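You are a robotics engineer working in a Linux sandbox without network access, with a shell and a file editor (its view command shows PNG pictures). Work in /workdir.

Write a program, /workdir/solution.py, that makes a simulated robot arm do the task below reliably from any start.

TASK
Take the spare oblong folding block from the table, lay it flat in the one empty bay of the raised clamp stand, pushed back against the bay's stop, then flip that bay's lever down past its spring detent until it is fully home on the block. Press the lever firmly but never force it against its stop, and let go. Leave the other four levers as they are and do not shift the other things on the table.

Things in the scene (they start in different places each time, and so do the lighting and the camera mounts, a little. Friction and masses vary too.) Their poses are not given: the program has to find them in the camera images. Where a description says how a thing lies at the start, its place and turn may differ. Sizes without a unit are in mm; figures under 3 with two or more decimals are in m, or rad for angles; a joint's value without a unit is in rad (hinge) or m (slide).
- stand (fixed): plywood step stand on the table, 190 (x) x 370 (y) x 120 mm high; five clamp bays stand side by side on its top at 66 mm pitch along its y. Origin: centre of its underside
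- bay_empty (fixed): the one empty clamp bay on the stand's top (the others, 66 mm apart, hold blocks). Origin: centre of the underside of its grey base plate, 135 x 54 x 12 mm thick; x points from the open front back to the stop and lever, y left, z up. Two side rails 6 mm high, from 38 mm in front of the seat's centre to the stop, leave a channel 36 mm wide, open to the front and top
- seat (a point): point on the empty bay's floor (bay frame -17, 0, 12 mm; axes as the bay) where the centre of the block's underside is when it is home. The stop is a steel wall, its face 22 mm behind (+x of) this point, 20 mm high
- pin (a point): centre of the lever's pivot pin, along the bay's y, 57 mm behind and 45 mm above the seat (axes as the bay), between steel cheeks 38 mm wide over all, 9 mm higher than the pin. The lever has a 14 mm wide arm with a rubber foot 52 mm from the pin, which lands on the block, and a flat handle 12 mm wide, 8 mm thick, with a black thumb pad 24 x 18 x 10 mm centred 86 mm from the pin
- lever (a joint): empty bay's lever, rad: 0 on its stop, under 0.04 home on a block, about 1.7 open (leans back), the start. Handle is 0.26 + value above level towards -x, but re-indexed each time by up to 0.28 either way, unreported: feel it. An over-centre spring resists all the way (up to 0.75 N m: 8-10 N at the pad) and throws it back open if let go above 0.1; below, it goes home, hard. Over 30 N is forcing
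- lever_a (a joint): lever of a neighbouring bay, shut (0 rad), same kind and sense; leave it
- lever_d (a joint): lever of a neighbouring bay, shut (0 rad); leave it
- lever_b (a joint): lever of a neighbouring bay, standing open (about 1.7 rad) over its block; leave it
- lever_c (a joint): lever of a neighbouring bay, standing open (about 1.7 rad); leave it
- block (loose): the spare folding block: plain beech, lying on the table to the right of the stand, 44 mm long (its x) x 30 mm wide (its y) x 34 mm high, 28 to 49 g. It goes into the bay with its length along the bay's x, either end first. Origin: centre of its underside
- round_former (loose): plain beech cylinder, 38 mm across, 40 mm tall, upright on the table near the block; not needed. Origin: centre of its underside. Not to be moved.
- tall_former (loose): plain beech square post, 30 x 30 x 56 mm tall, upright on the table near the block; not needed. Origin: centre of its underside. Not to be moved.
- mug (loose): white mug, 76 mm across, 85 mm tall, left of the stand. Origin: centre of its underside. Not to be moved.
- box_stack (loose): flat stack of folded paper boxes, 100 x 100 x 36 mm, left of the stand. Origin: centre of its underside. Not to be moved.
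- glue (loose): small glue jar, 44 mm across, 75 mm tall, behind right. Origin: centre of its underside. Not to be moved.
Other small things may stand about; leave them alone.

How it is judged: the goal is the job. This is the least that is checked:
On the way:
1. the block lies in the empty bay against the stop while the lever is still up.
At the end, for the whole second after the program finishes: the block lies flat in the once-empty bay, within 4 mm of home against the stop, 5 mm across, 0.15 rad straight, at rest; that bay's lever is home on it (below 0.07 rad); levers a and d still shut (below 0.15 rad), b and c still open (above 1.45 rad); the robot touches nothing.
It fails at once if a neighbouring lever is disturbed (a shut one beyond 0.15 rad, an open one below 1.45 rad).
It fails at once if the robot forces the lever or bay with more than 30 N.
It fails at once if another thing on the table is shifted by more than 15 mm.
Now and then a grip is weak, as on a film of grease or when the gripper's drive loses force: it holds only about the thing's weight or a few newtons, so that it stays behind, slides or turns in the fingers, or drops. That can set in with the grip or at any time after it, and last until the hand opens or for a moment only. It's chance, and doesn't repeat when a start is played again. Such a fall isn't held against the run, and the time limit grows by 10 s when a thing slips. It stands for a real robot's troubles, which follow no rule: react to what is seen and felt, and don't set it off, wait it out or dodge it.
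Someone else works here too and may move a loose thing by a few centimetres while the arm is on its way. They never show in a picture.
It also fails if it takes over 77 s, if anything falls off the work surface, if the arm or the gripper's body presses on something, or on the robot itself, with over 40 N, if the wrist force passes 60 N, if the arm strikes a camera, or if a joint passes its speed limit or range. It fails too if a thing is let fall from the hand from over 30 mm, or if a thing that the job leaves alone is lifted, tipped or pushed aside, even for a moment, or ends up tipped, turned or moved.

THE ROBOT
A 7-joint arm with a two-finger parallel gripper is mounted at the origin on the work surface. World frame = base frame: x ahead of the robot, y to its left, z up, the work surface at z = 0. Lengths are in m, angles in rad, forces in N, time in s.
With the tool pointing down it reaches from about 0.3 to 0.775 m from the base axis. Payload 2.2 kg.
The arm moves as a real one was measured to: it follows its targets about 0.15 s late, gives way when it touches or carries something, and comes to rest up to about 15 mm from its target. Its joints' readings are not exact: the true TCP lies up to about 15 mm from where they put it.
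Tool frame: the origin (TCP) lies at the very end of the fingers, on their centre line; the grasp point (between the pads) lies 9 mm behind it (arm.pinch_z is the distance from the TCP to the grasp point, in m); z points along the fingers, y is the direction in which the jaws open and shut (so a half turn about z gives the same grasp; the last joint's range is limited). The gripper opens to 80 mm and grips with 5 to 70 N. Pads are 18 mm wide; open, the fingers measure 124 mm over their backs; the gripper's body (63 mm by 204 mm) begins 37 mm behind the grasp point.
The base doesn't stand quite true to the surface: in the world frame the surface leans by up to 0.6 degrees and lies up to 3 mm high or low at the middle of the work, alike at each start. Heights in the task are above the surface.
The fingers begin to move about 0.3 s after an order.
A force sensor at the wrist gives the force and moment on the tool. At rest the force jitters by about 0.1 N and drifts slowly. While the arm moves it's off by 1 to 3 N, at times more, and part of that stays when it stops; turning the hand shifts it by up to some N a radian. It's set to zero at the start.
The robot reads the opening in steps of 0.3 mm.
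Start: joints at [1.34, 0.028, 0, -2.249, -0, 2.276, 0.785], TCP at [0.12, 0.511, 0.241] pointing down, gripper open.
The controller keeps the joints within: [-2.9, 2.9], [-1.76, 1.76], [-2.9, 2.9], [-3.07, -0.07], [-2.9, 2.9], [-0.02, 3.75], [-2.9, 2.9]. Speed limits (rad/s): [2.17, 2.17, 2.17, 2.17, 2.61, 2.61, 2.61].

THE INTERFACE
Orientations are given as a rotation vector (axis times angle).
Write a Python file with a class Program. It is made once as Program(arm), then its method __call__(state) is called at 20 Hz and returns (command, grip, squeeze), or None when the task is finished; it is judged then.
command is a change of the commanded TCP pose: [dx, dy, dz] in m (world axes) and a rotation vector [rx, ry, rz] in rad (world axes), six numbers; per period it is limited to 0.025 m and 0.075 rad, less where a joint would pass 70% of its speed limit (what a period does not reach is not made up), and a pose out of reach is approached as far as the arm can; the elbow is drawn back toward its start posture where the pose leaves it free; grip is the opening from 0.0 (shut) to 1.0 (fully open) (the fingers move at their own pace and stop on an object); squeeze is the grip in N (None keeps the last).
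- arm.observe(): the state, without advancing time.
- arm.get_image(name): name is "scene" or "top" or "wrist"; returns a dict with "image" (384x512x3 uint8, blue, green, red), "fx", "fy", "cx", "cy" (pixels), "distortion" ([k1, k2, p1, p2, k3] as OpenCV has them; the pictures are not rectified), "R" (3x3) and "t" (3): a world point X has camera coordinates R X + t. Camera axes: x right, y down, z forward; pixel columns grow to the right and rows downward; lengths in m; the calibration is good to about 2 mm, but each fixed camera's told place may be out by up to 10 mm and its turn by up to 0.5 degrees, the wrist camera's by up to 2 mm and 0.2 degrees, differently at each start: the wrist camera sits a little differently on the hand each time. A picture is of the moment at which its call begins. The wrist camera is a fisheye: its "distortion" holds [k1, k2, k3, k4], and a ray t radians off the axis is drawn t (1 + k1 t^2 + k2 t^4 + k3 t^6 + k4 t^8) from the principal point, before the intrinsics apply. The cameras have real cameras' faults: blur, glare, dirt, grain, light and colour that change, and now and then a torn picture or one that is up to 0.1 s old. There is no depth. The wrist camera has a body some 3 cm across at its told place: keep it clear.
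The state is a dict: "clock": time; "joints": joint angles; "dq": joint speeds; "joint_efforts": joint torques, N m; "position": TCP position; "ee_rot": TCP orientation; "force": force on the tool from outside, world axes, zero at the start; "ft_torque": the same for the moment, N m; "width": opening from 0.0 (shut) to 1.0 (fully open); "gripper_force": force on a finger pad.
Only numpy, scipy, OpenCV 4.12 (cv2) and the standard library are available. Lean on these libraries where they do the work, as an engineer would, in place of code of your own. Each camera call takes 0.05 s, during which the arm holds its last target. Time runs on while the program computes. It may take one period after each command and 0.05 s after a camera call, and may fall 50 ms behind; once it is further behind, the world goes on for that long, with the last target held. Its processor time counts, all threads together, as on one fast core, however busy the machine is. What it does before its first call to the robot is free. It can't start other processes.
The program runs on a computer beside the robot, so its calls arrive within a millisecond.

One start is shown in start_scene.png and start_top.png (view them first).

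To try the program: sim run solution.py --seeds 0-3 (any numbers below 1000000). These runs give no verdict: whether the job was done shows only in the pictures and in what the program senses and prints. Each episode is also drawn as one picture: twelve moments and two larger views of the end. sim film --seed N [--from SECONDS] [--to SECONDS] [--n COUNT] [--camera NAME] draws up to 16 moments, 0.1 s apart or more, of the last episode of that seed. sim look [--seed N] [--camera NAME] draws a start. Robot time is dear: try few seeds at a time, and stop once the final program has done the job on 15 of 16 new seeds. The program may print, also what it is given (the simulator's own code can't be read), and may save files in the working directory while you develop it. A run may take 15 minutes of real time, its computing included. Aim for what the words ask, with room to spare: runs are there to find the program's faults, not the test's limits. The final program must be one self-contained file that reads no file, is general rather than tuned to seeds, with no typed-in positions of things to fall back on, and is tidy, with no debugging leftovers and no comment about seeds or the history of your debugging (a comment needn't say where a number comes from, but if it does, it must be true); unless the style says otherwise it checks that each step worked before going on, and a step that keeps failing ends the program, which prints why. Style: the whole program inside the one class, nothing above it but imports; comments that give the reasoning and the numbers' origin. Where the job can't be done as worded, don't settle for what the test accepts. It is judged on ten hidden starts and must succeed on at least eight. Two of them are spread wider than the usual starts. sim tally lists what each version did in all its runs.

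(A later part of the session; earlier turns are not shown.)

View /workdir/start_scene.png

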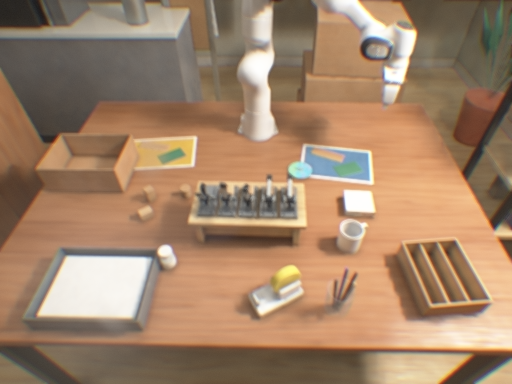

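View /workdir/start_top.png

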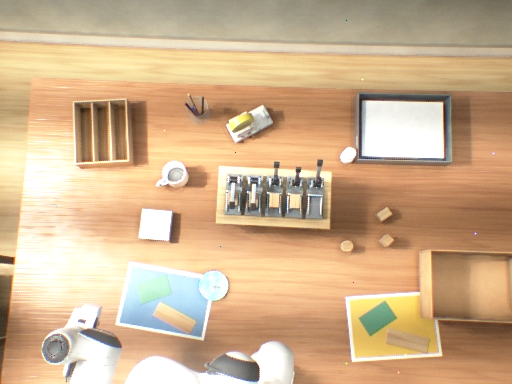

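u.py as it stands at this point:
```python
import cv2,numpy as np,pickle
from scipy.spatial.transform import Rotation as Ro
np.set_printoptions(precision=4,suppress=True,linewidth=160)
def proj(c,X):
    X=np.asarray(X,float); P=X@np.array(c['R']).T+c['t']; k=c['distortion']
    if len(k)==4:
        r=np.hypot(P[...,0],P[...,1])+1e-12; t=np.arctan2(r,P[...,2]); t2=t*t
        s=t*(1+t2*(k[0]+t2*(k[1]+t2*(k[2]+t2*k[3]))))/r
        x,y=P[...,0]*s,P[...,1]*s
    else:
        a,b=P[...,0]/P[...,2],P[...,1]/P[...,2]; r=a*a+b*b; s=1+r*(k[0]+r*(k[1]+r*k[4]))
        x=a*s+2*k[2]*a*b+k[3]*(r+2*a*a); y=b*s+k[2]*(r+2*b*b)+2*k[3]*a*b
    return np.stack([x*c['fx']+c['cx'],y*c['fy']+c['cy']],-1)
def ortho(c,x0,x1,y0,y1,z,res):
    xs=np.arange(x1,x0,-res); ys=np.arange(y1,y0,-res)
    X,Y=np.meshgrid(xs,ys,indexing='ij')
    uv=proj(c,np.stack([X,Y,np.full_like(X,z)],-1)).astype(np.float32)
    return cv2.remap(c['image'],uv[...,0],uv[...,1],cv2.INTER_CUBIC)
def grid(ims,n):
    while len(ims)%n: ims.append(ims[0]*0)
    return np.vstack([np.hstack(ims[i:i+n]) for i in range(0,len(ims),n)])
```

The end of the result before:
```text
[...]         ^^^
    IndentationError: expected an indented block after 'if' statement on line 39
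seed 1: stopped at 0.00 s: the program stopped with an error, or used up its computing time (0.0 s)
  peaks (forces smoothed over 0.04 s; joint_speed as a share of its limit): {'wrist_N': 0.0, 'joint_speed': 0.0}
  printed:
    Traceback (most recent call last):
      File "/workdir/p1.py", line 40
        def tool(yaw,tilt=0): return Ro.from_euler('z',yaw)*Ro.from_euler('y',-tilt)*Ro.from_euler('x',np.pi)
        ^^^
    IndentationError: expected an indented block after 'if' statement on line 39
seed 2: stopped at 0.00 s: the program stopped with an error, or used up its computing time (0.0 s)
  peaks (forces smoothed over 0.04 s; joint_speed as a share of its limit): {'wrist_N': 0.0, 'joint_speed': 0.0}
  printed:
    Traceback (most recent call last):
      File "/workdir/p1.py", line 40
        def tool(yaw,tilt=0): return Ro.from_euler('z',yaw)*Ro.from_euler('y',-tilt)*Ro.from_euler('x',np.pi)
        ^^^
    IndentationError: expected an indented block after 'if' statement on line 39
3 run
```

```bash
cd /workdir; sed -i 39d p1.py; python3 p1.py && sim run p1.py --seeds 0-2; ls d
```

```text
seed 0: ran (23.3 s)
  peaks (forces smoothed over 0.04 s; joint_speed as a share of its limit): {'wrist_N': 1.31, 'joint_speed': 0.7}
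  printed:
    (102.52105712890625, 0.506, 0.16600000000000004, np.float64(-0.02999999999999947))
    3.35 [ 0.0003 -0.0015 -0.0001] [-0.0265  0.0142  0.0143] [ 0.3733 -0.5646  0.1622]
    5.4 [-0.0031 -0.0023 -0.0019] [-0.0202  0.0145  0.0091] [ 0.1918 -0.3905  0.1717]
    7.25 [-0.0022 -0.0044  0.0002] [-0.0279  0.0011  0.004 ] [ 0.3238 -0.3688  0.1182]
    9.6 [ 0.0005 -0.0021 -0.0041] [-0.0144 -0.0394 -0.0117] [ 0.3456 -0.5751  0.1021]
    12.25 [-0.005  -0.0016 -0.0031] [-0.0241  0.0029  0.0265] [-0.021  -0.9948 -0.0246]
    15.1 [-0.0052  0.002  -0.0021] [-0.0069  0.0025 -0.0134] [ 0.4566 -0.3351  0.0979]
    16.95 [-0.0026  0.0008 -0.0043] [ 0.001   0.0079 -0.0125] [ 0.4469 -0.596   0.0236]
    17.5 [-0.0031  0.002  -0.0043] [ 0.0051  0.0034 -0.0114] [ 0.2939 -0.6611 -0.0252]
    18.0 [-0.0031  0.0025 -0.0034] [ 0.008  -0.0014 -0.0103] [ 0.3035 -0.2756  0.0574]
    18.5 [-0.0032  0.0031 -0.0026] [ 0.0102 -0.0056 -0.009 ] [ 0.3273 -0.6962 -0.0026]
    19.0 [-0.0036  0.0033 -0.0017] [ 0.0101 -0.0083 -0.0049] [ 0.3399 -0.7333 -0.05  ]
    19.5 [-0.0041  0.0035 -0.0008] [ 0.0096 -0.0107 -0.0008] [ 0.295  -0.4553 -0.0073]
    20.0 [-0.0027  0.0025 -0.0009] [ 0.0096 -0.0105 -0.0006] [ 0.456  -0.3734  0.0314]
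    20.5 [-0.0013  0.0016 -0.0009] [ 0.0096 -0.0103 -0.0005] [ 0.4766 -0.5031 -0.0181]
    21.0 [-0.0001  0.0008 -0.0012] [ 0.0098 -0.0098 -0.0006] [ 0.3001 -0.4672  0.0756]
    21.5 [ 0.0002  0.0006 -0.0022] [ 0.0112 -0.0074 -0.0011] [ 0.3648 -0.2433 -0.0522]
    22.0 [ 0.0006  0.0003 -0.0031] [ 0.0124 -0.0053 -0.0018] [ 0.383  -0.2135  0.2228]
seed 1: ran (23.3 s)
  peaks (forces smoothed over 0.04 s; joint_speed as a share of its limit): {'wrist_N': 1.3, 'joint_speed': 0.64}
  printed:
    (115.61012268066406, 0.6379999999999999, 0.14200000000000002, np.float64(0.12000000000000066))
    3.35 [-0.0046 -0.0023 -0.0004] [-0.0165  0.0089  0.0132] [-0.6622 -0.0974 -0.0745]
    5.4 [-0.0035 -0.0012 -0.002 ] [-0.013   0.0154  0.0128] [-0.576  -0.056  -0.0859]
    7.25 [ 0.0002 -0.002  -0.0004] [-0.0233  0.011   0.0091] [-0.5419  0.0086 -0.0863]
    9.6 [ 0.0011 -0.0016 -0.0015] [-0.0172 -0.0281 -0.0125] [-0.3912  0.094   0.0668]
    12.25 [-0.0016 -0.0016 -0.0015] [-0.0112 -0.0108  0.0238] [-0.5758  0.6727  0.0264]
    15.1 [0.0003 0.0007 0.0005] [ 0.0125  0.0142 -0.0176] [-0.4938 -0.0899  0.0662]
    16.95 [-0.0016 -0.0002 -0.002 ] [-0.0007  0.0191 -0.0095] [-0.6091 -0.0309  0.1895]
    17.5 [-0.0025  0.0009 -0.002 ] [ 0.0017  0.0156 -0.0081] [-0.3905  0.0799 -0.1042]
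    18.0 [-0.0027  0.0013 -0.0011] [ 0.0031  0.0116 -0.0067] [-0.4702  0.2014  0.092 ]
    18.5 [-0.003   0.0018 -0.0002] [ 0.0042  0.0081 -0.0053] [-0.6002 -0.0045  0.1321]
    19.0 [-0.0033  0.0022  0.0007] [ 0.0048  0.0049 -0.0038] [-0.4812 -0.0179 -0.0965]
    19.5 [-0.0035  0.0025  0.0012] [ 0.0054  0.0024 -0.0022] [-0.4038  0.0146  0.0587]
    20.0 [-0.0021  0.0017  0.0011] [ 0.0066  0.0019 -0.0045] [-0.518   0.0247 -0.032 ]
    20.5 [-0.0005  0.0009  0.001 ] [ 0.0075  0.0014 -0.0066] [-0.4366  0.0925 -0.1454]
    21.0 [0.0009 0.0002 0.001 ] [ 0.0083  0.0011 -0.0086] [-0.4837  0.0749  0.0929]
    21.5 [ 0.0013  0.0001 -0.0001] [ 0.0104  0.0031 -0.0106] [-0.59    0.1204  0.0891]
    22.0 [ 0.0017 -0.0002 -0.001 ] [ 0.0115  0.0053 -0.0116] [-0.3951  0.1048  0.0252]
seed 2: ran (23.3 s)
  peaks (forces smoothed over 0.04 s; joint_speed as a share of its limit): {'wrist_N': 1.24, 'joint_speed': 0.7}; upsets: ['block was moved 19 mm at 16.2 s']
  printed:
    (138.73719787597656, 0.4789999999999999, 0.12700000000000006, np.float64(0.09000000000000064))
    3.35 [ 0.0021 -0.0001 -0.0003] [-0.0128  0.0025  0.0194] [ 0.0663 -0.3256  0.1894]
    5.4 [-0.003  -0.0015 -0.0021] [-0.0131  0.0156  0.0124] [-0.2746 -0.1203 -0.0067]
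    7.25 [ 0.0002 -0.0021 -0.0003] [-0.0234  0.0098  0.0084] [-0.2177 -0.1494 -0.0563]
    9.6 [-0.0009 -0.0013 -0.0057] [-0.0097 -0.048  -0.01  ] [-0.218  -0.3059 -0.0113]
    12.25 [-0.0055 -0.0034 -0.0049] [-0.0361 -0.0006  0.027 ] [-0.1265 -0.018   0.1323]
    15.1 [-0.0064  0.0008 -0.004 ] [-0.008  -0.0073 -0.0108] [-0.4461  0.1016  0.0571]
    16.95 [-0.0039 -0.0002 -0.0062] [ 0.0007 -0.0018 -0.0099] [-0.1786 -0.2319  0.0808]
    17.5 [-0.0044  0.0009 -0.0061] [ 0.0047 -0.0063 -0.0088] [-0.1373 -0.2271 -0.1112]
    18.0 [-0.0044  0.0015 -0.0052] [ 0.0075 -0.0111 -0.0077] [-0.256  -0.1791  0.0089]
    18.5 [-0.0046  0.002  -0.0044] [ 0.0097 -0.0152 -0.0064] [-0.2753  0.1666  0.0041]
    19.0 [-0.0049  0.0022 -0.0035] [ 0.0094 -0.0178 -0.0022] [-0.2824  0.0199 -0.0998]
    19.5 [-0.0054  0.0024 -0.0026] [ 0.0088 -0.0202  0.002 ] [-0.0749 -0.1273 -0.0616]
    20.0 [-0.0041  0.0014 -0.0027] [ 0.0089 -0.02    0.0022] [-0.1669 -0.1684 -0.0576]
    20.5 [-0.0027  0.0005 -0.0028] [ 0.0089 -0.0198  0.0023] [-0.1867 -0.0327 -0.1066]
    21.0 [-0.0014 -0.0003 -0.003 ] [ 0.0091 -0.0193  0.0021] [-0.1538 -0.1063  0.0867]
    21.5 [-0.0011 -0.0005 -0.004 ] [ 0.0105 -0.017   0.0015] [-0.0311 -0.054   0.0072]
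    22.0 [-0.0007 -0.0008 -0.005 ] [ 0.0118 -0.0148  0.0008] [-0.0274 -0.3147  0.0909]
seed 0 drawn, picture: /workdir/pics/film_14_0.png
seed 1 drawn, picture: /workdir/pics/film_14_1.png
seed 2 drawn, picture: /workdir/pics/film_14_2.png
3 run
r1_127479.pk
r1_142638.pk
r1_166506.pk
s0_0.pk
s0_1.pk
s0_2.pk
s0_3.pk
s0_4.pk
s0_5.pk
s0_6.pk
s0_7.pk
```

```bash
cd /workdir; python3 -c "
from u import *
import glob
for k,f in enumerate(sorted(glob.glob('d/r1*'))):
  log,ims,b=pickle.load(open(f,'rb'))
  cv2.imwrite(f'w{k}.png',grid([cv2.resize(ims[i][0]['image'],None,fx=1.7,fy=1.7,interpolation=cv2.INTER_CUBIC) for i in (1,2,3,5,6,7)],2))
"
```

View /workdir/w0.png

View /workdir/w2.png

View /workdir/pics/film_14_1.png

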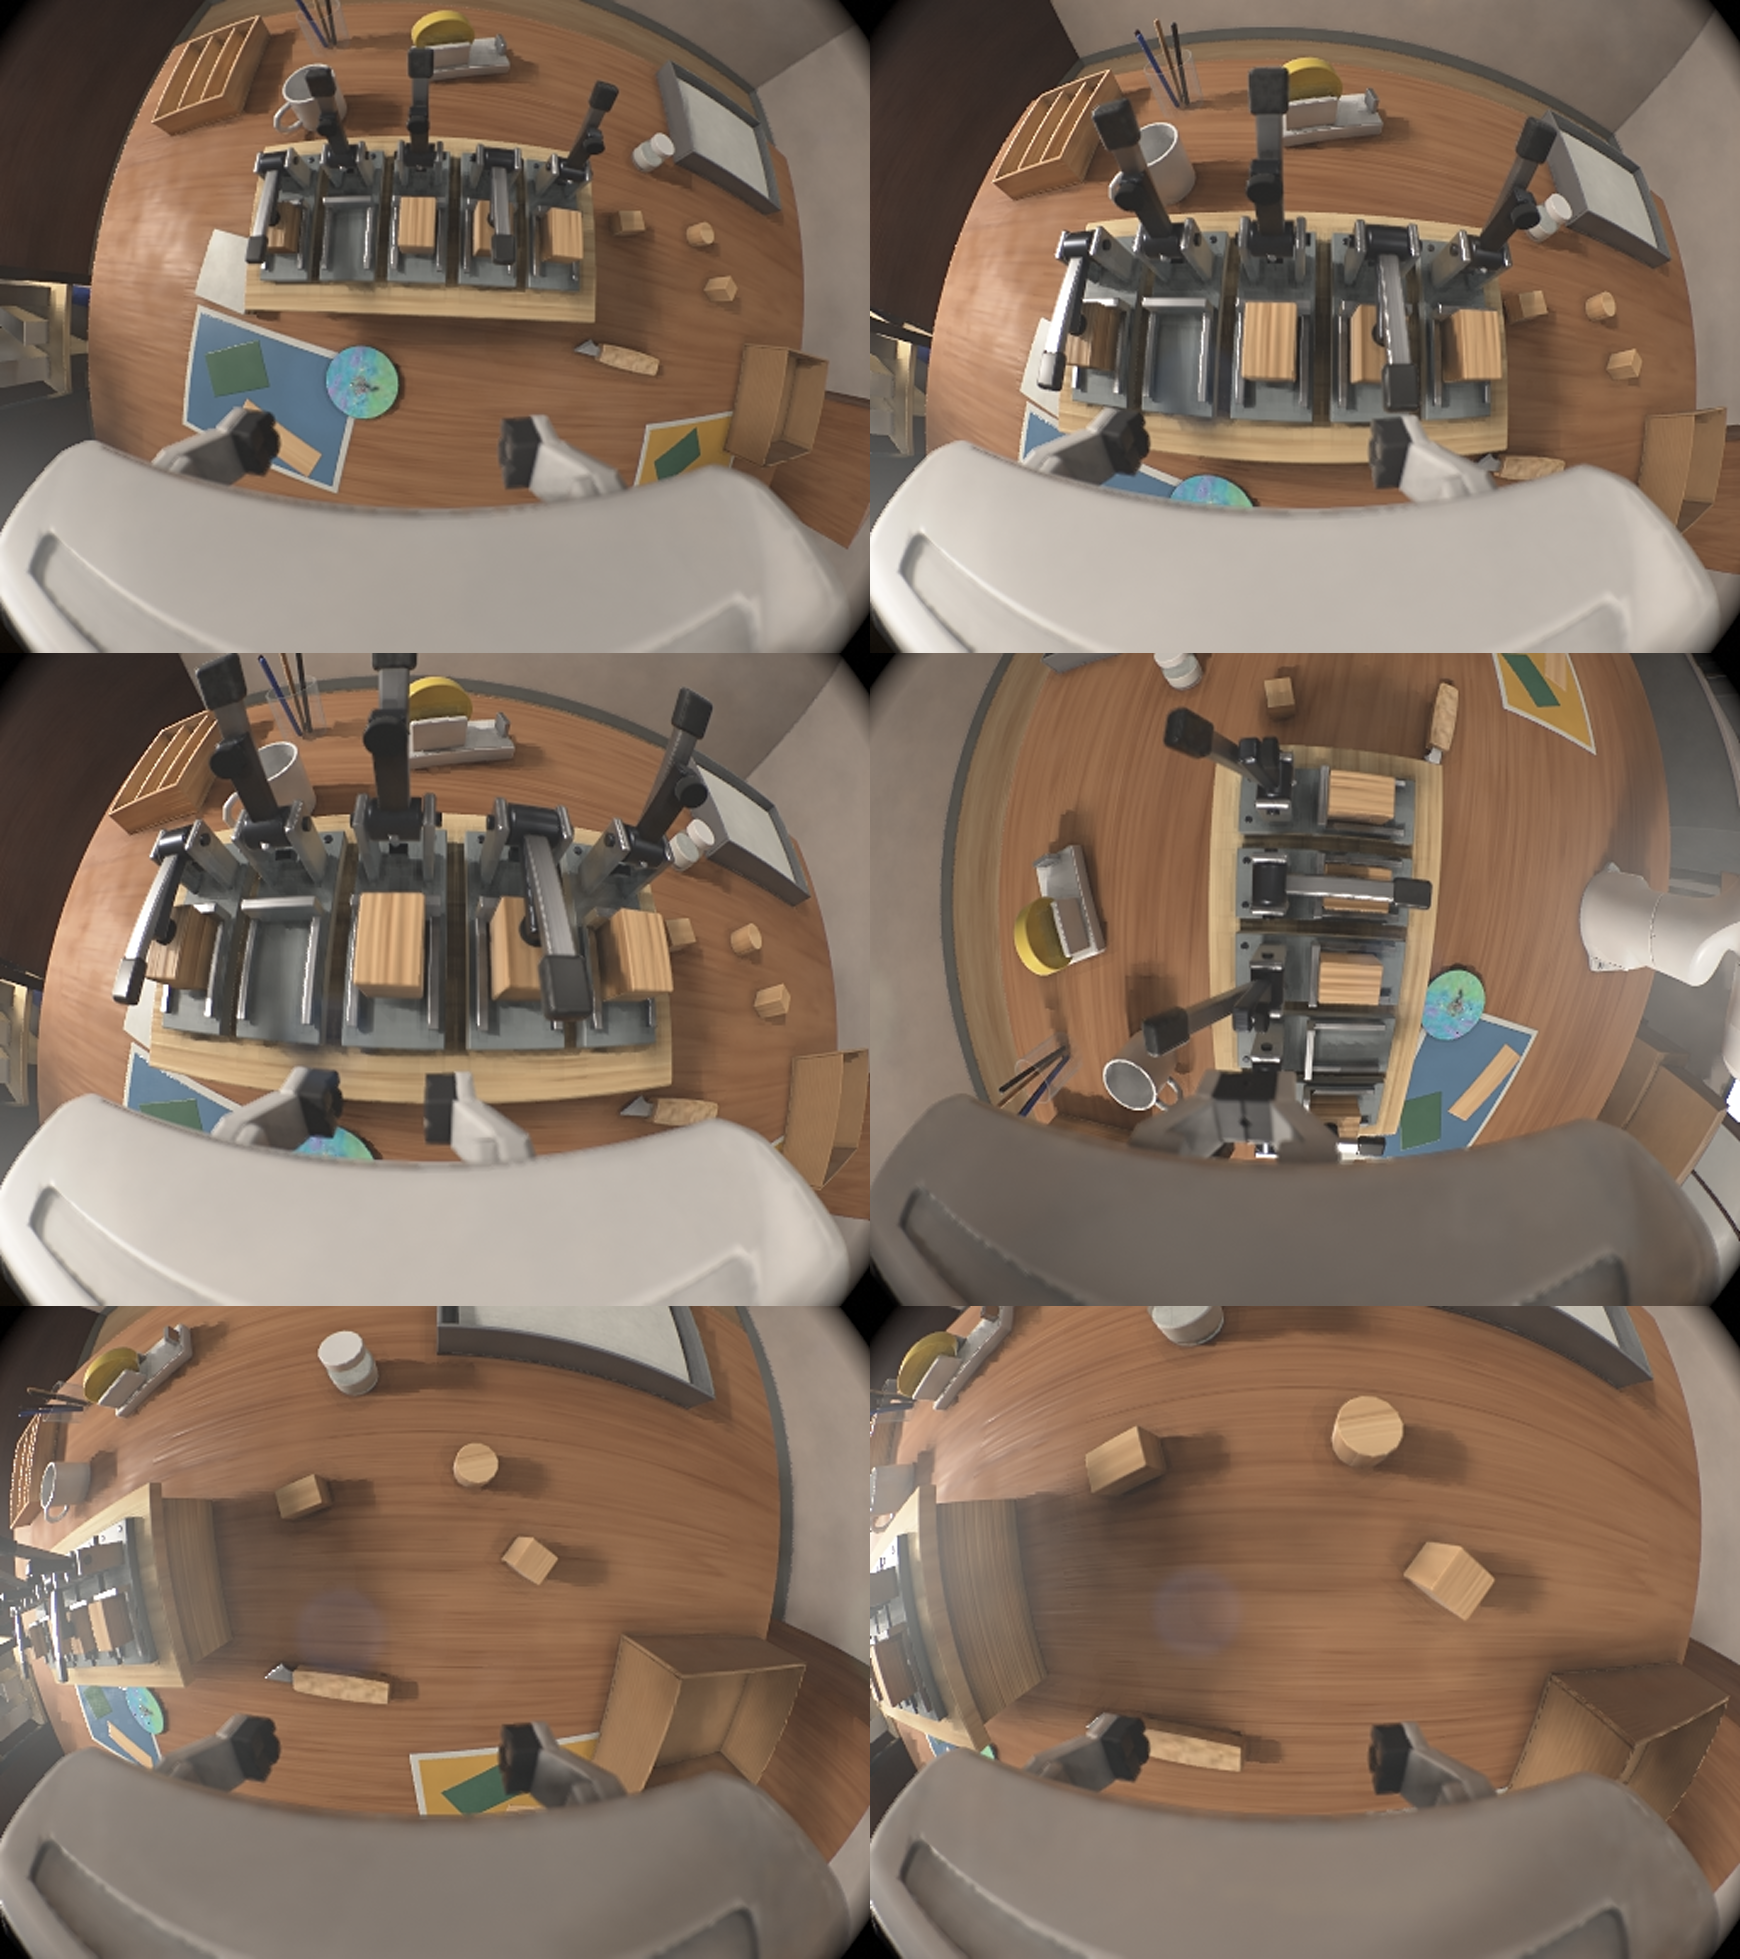

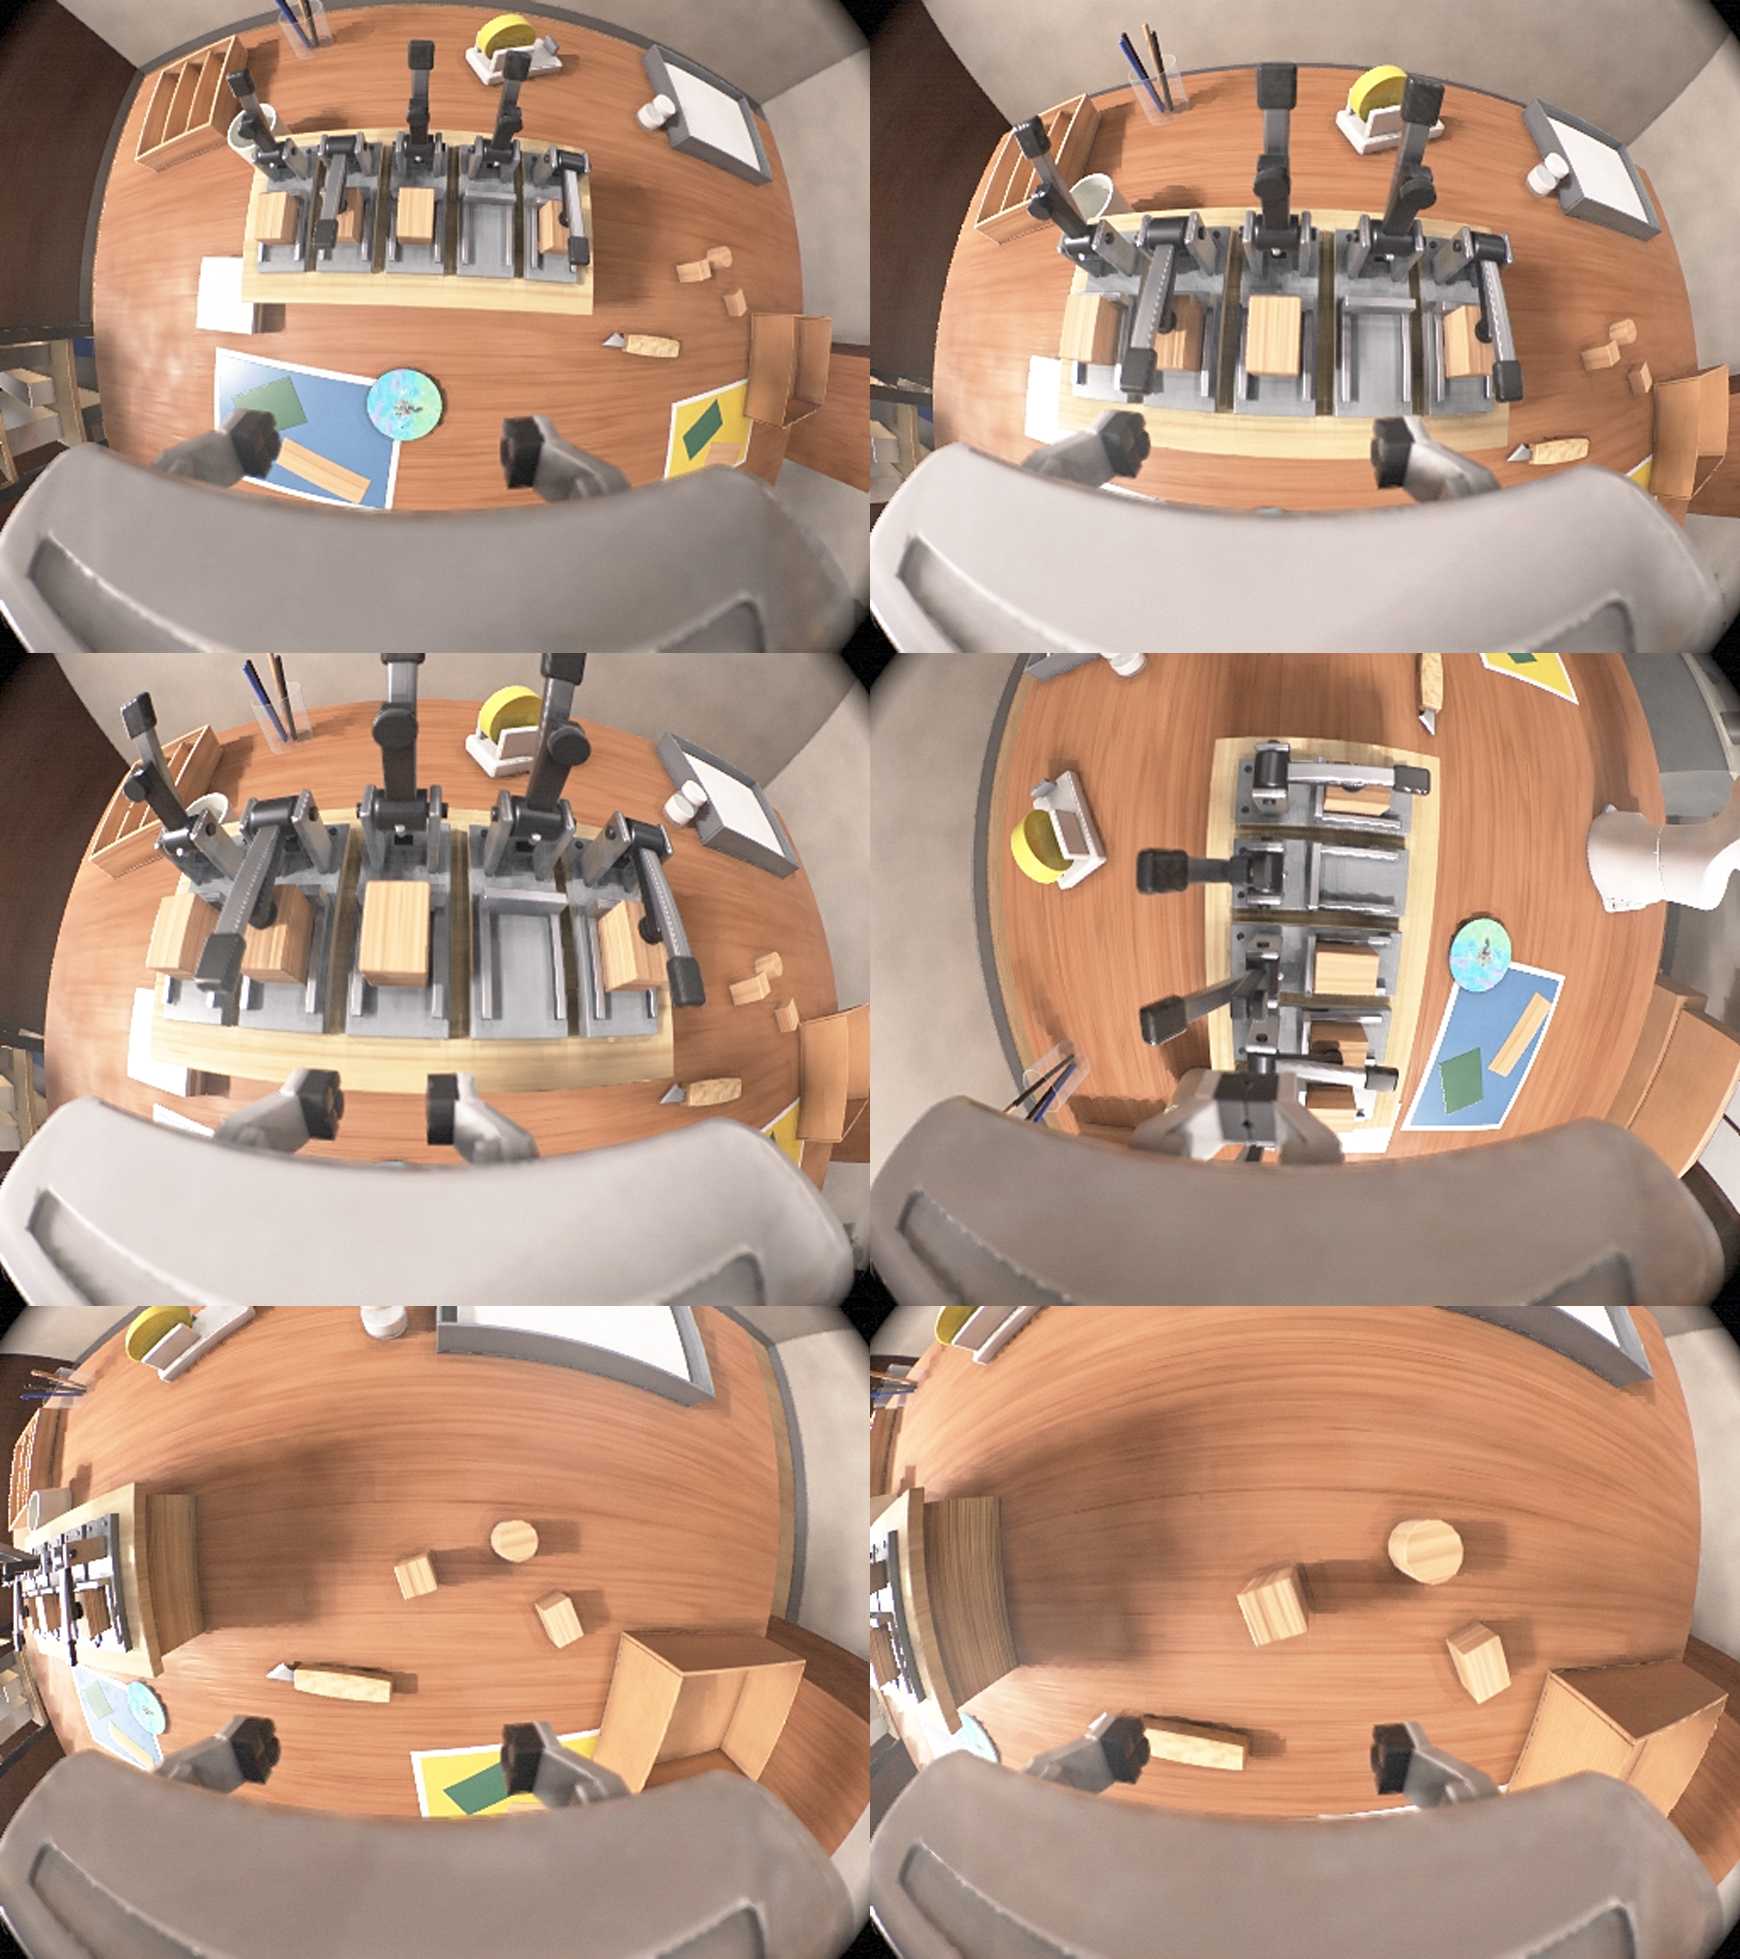

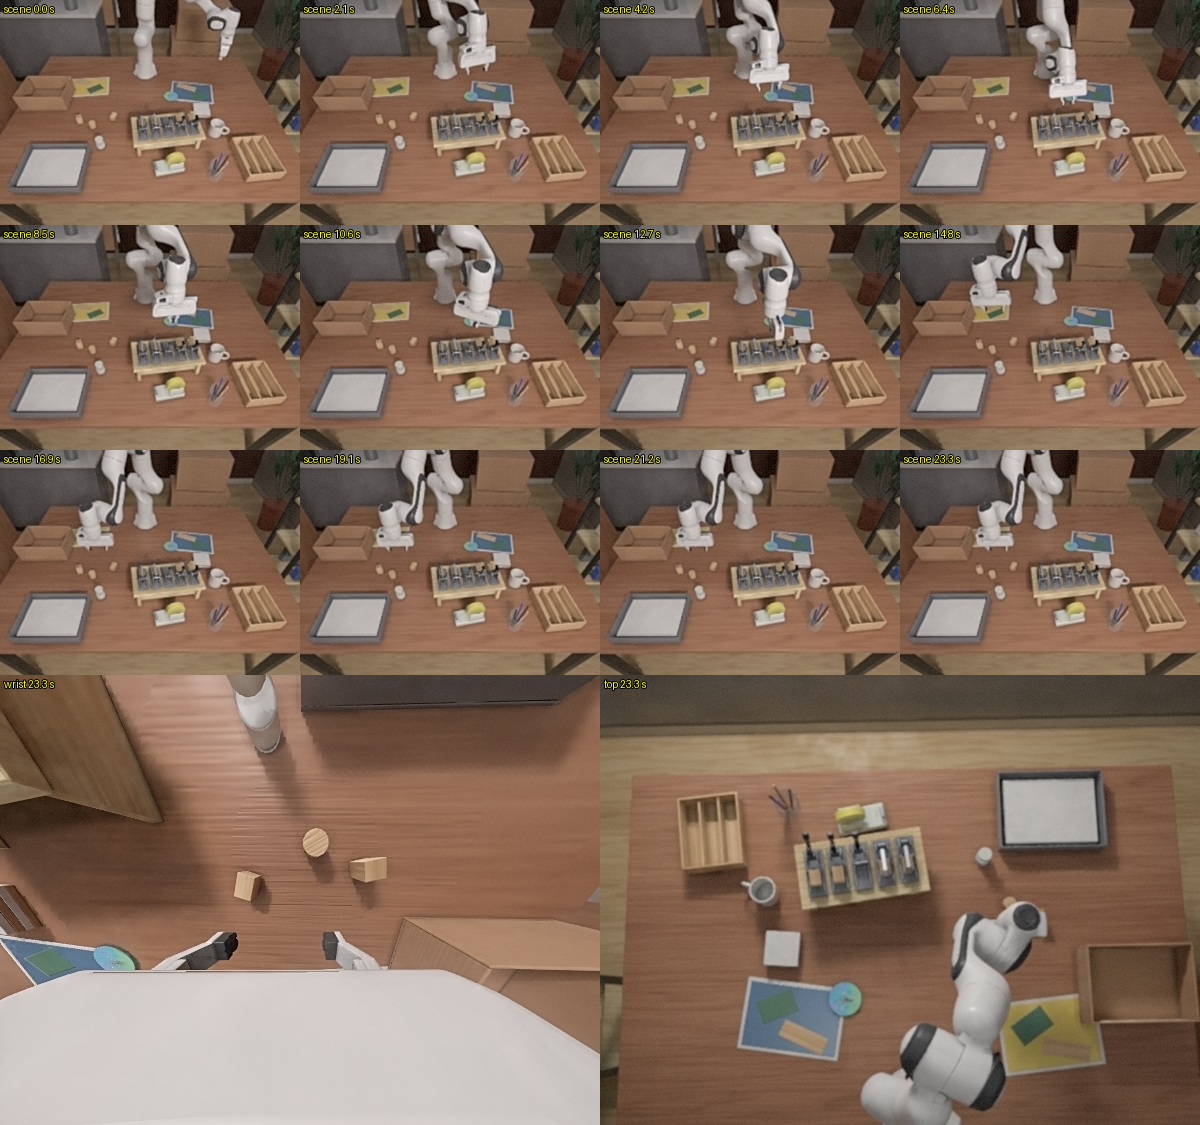

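```bash
cd /workdir; cat > t2.py <<'E'
from u import *
import glob
def hue(im,s=1.):
    f=cv2.GaussianBlur(im.astype(np.float32),(0,0),s)+4
    L=np.log(f); return L[...,1]-.62*L[...,2]-.38*L[...,0], L[...,2]-L[...,0]
def show(h,k):
    return np.clip(128+(h-np.median(h))*k,0,255).astype(np.uint8)
o=[]
for f in sorted(glob.glob('d/r1*')):
  log,ims,b=pickle.load(open(f,'rb'))
  for i in (6,7,3):
    h,c=hue(ims[i][0]['image'],.8); o.append(show(h,1200) if i>3 else show(c,200))
cv2.imwrite('v.png',grid(o,3))
o=[]
for i in range(8):
    d=pickle.load(open(f'd/s0_{i}.pk','rb'))
    im=ortho(d['top'],.25,.8,-.6,.1,.04,.002)
    o+=[im,cv2.cvtColor(show(hue(im,2)[0],1500),cv2.COLOR_GRAY2BGR)]
cv2.imwrite('v2.png',grid(o,4))
E
python3 t2.py
```

View /workdir/v.png

View /workdir/v2.png

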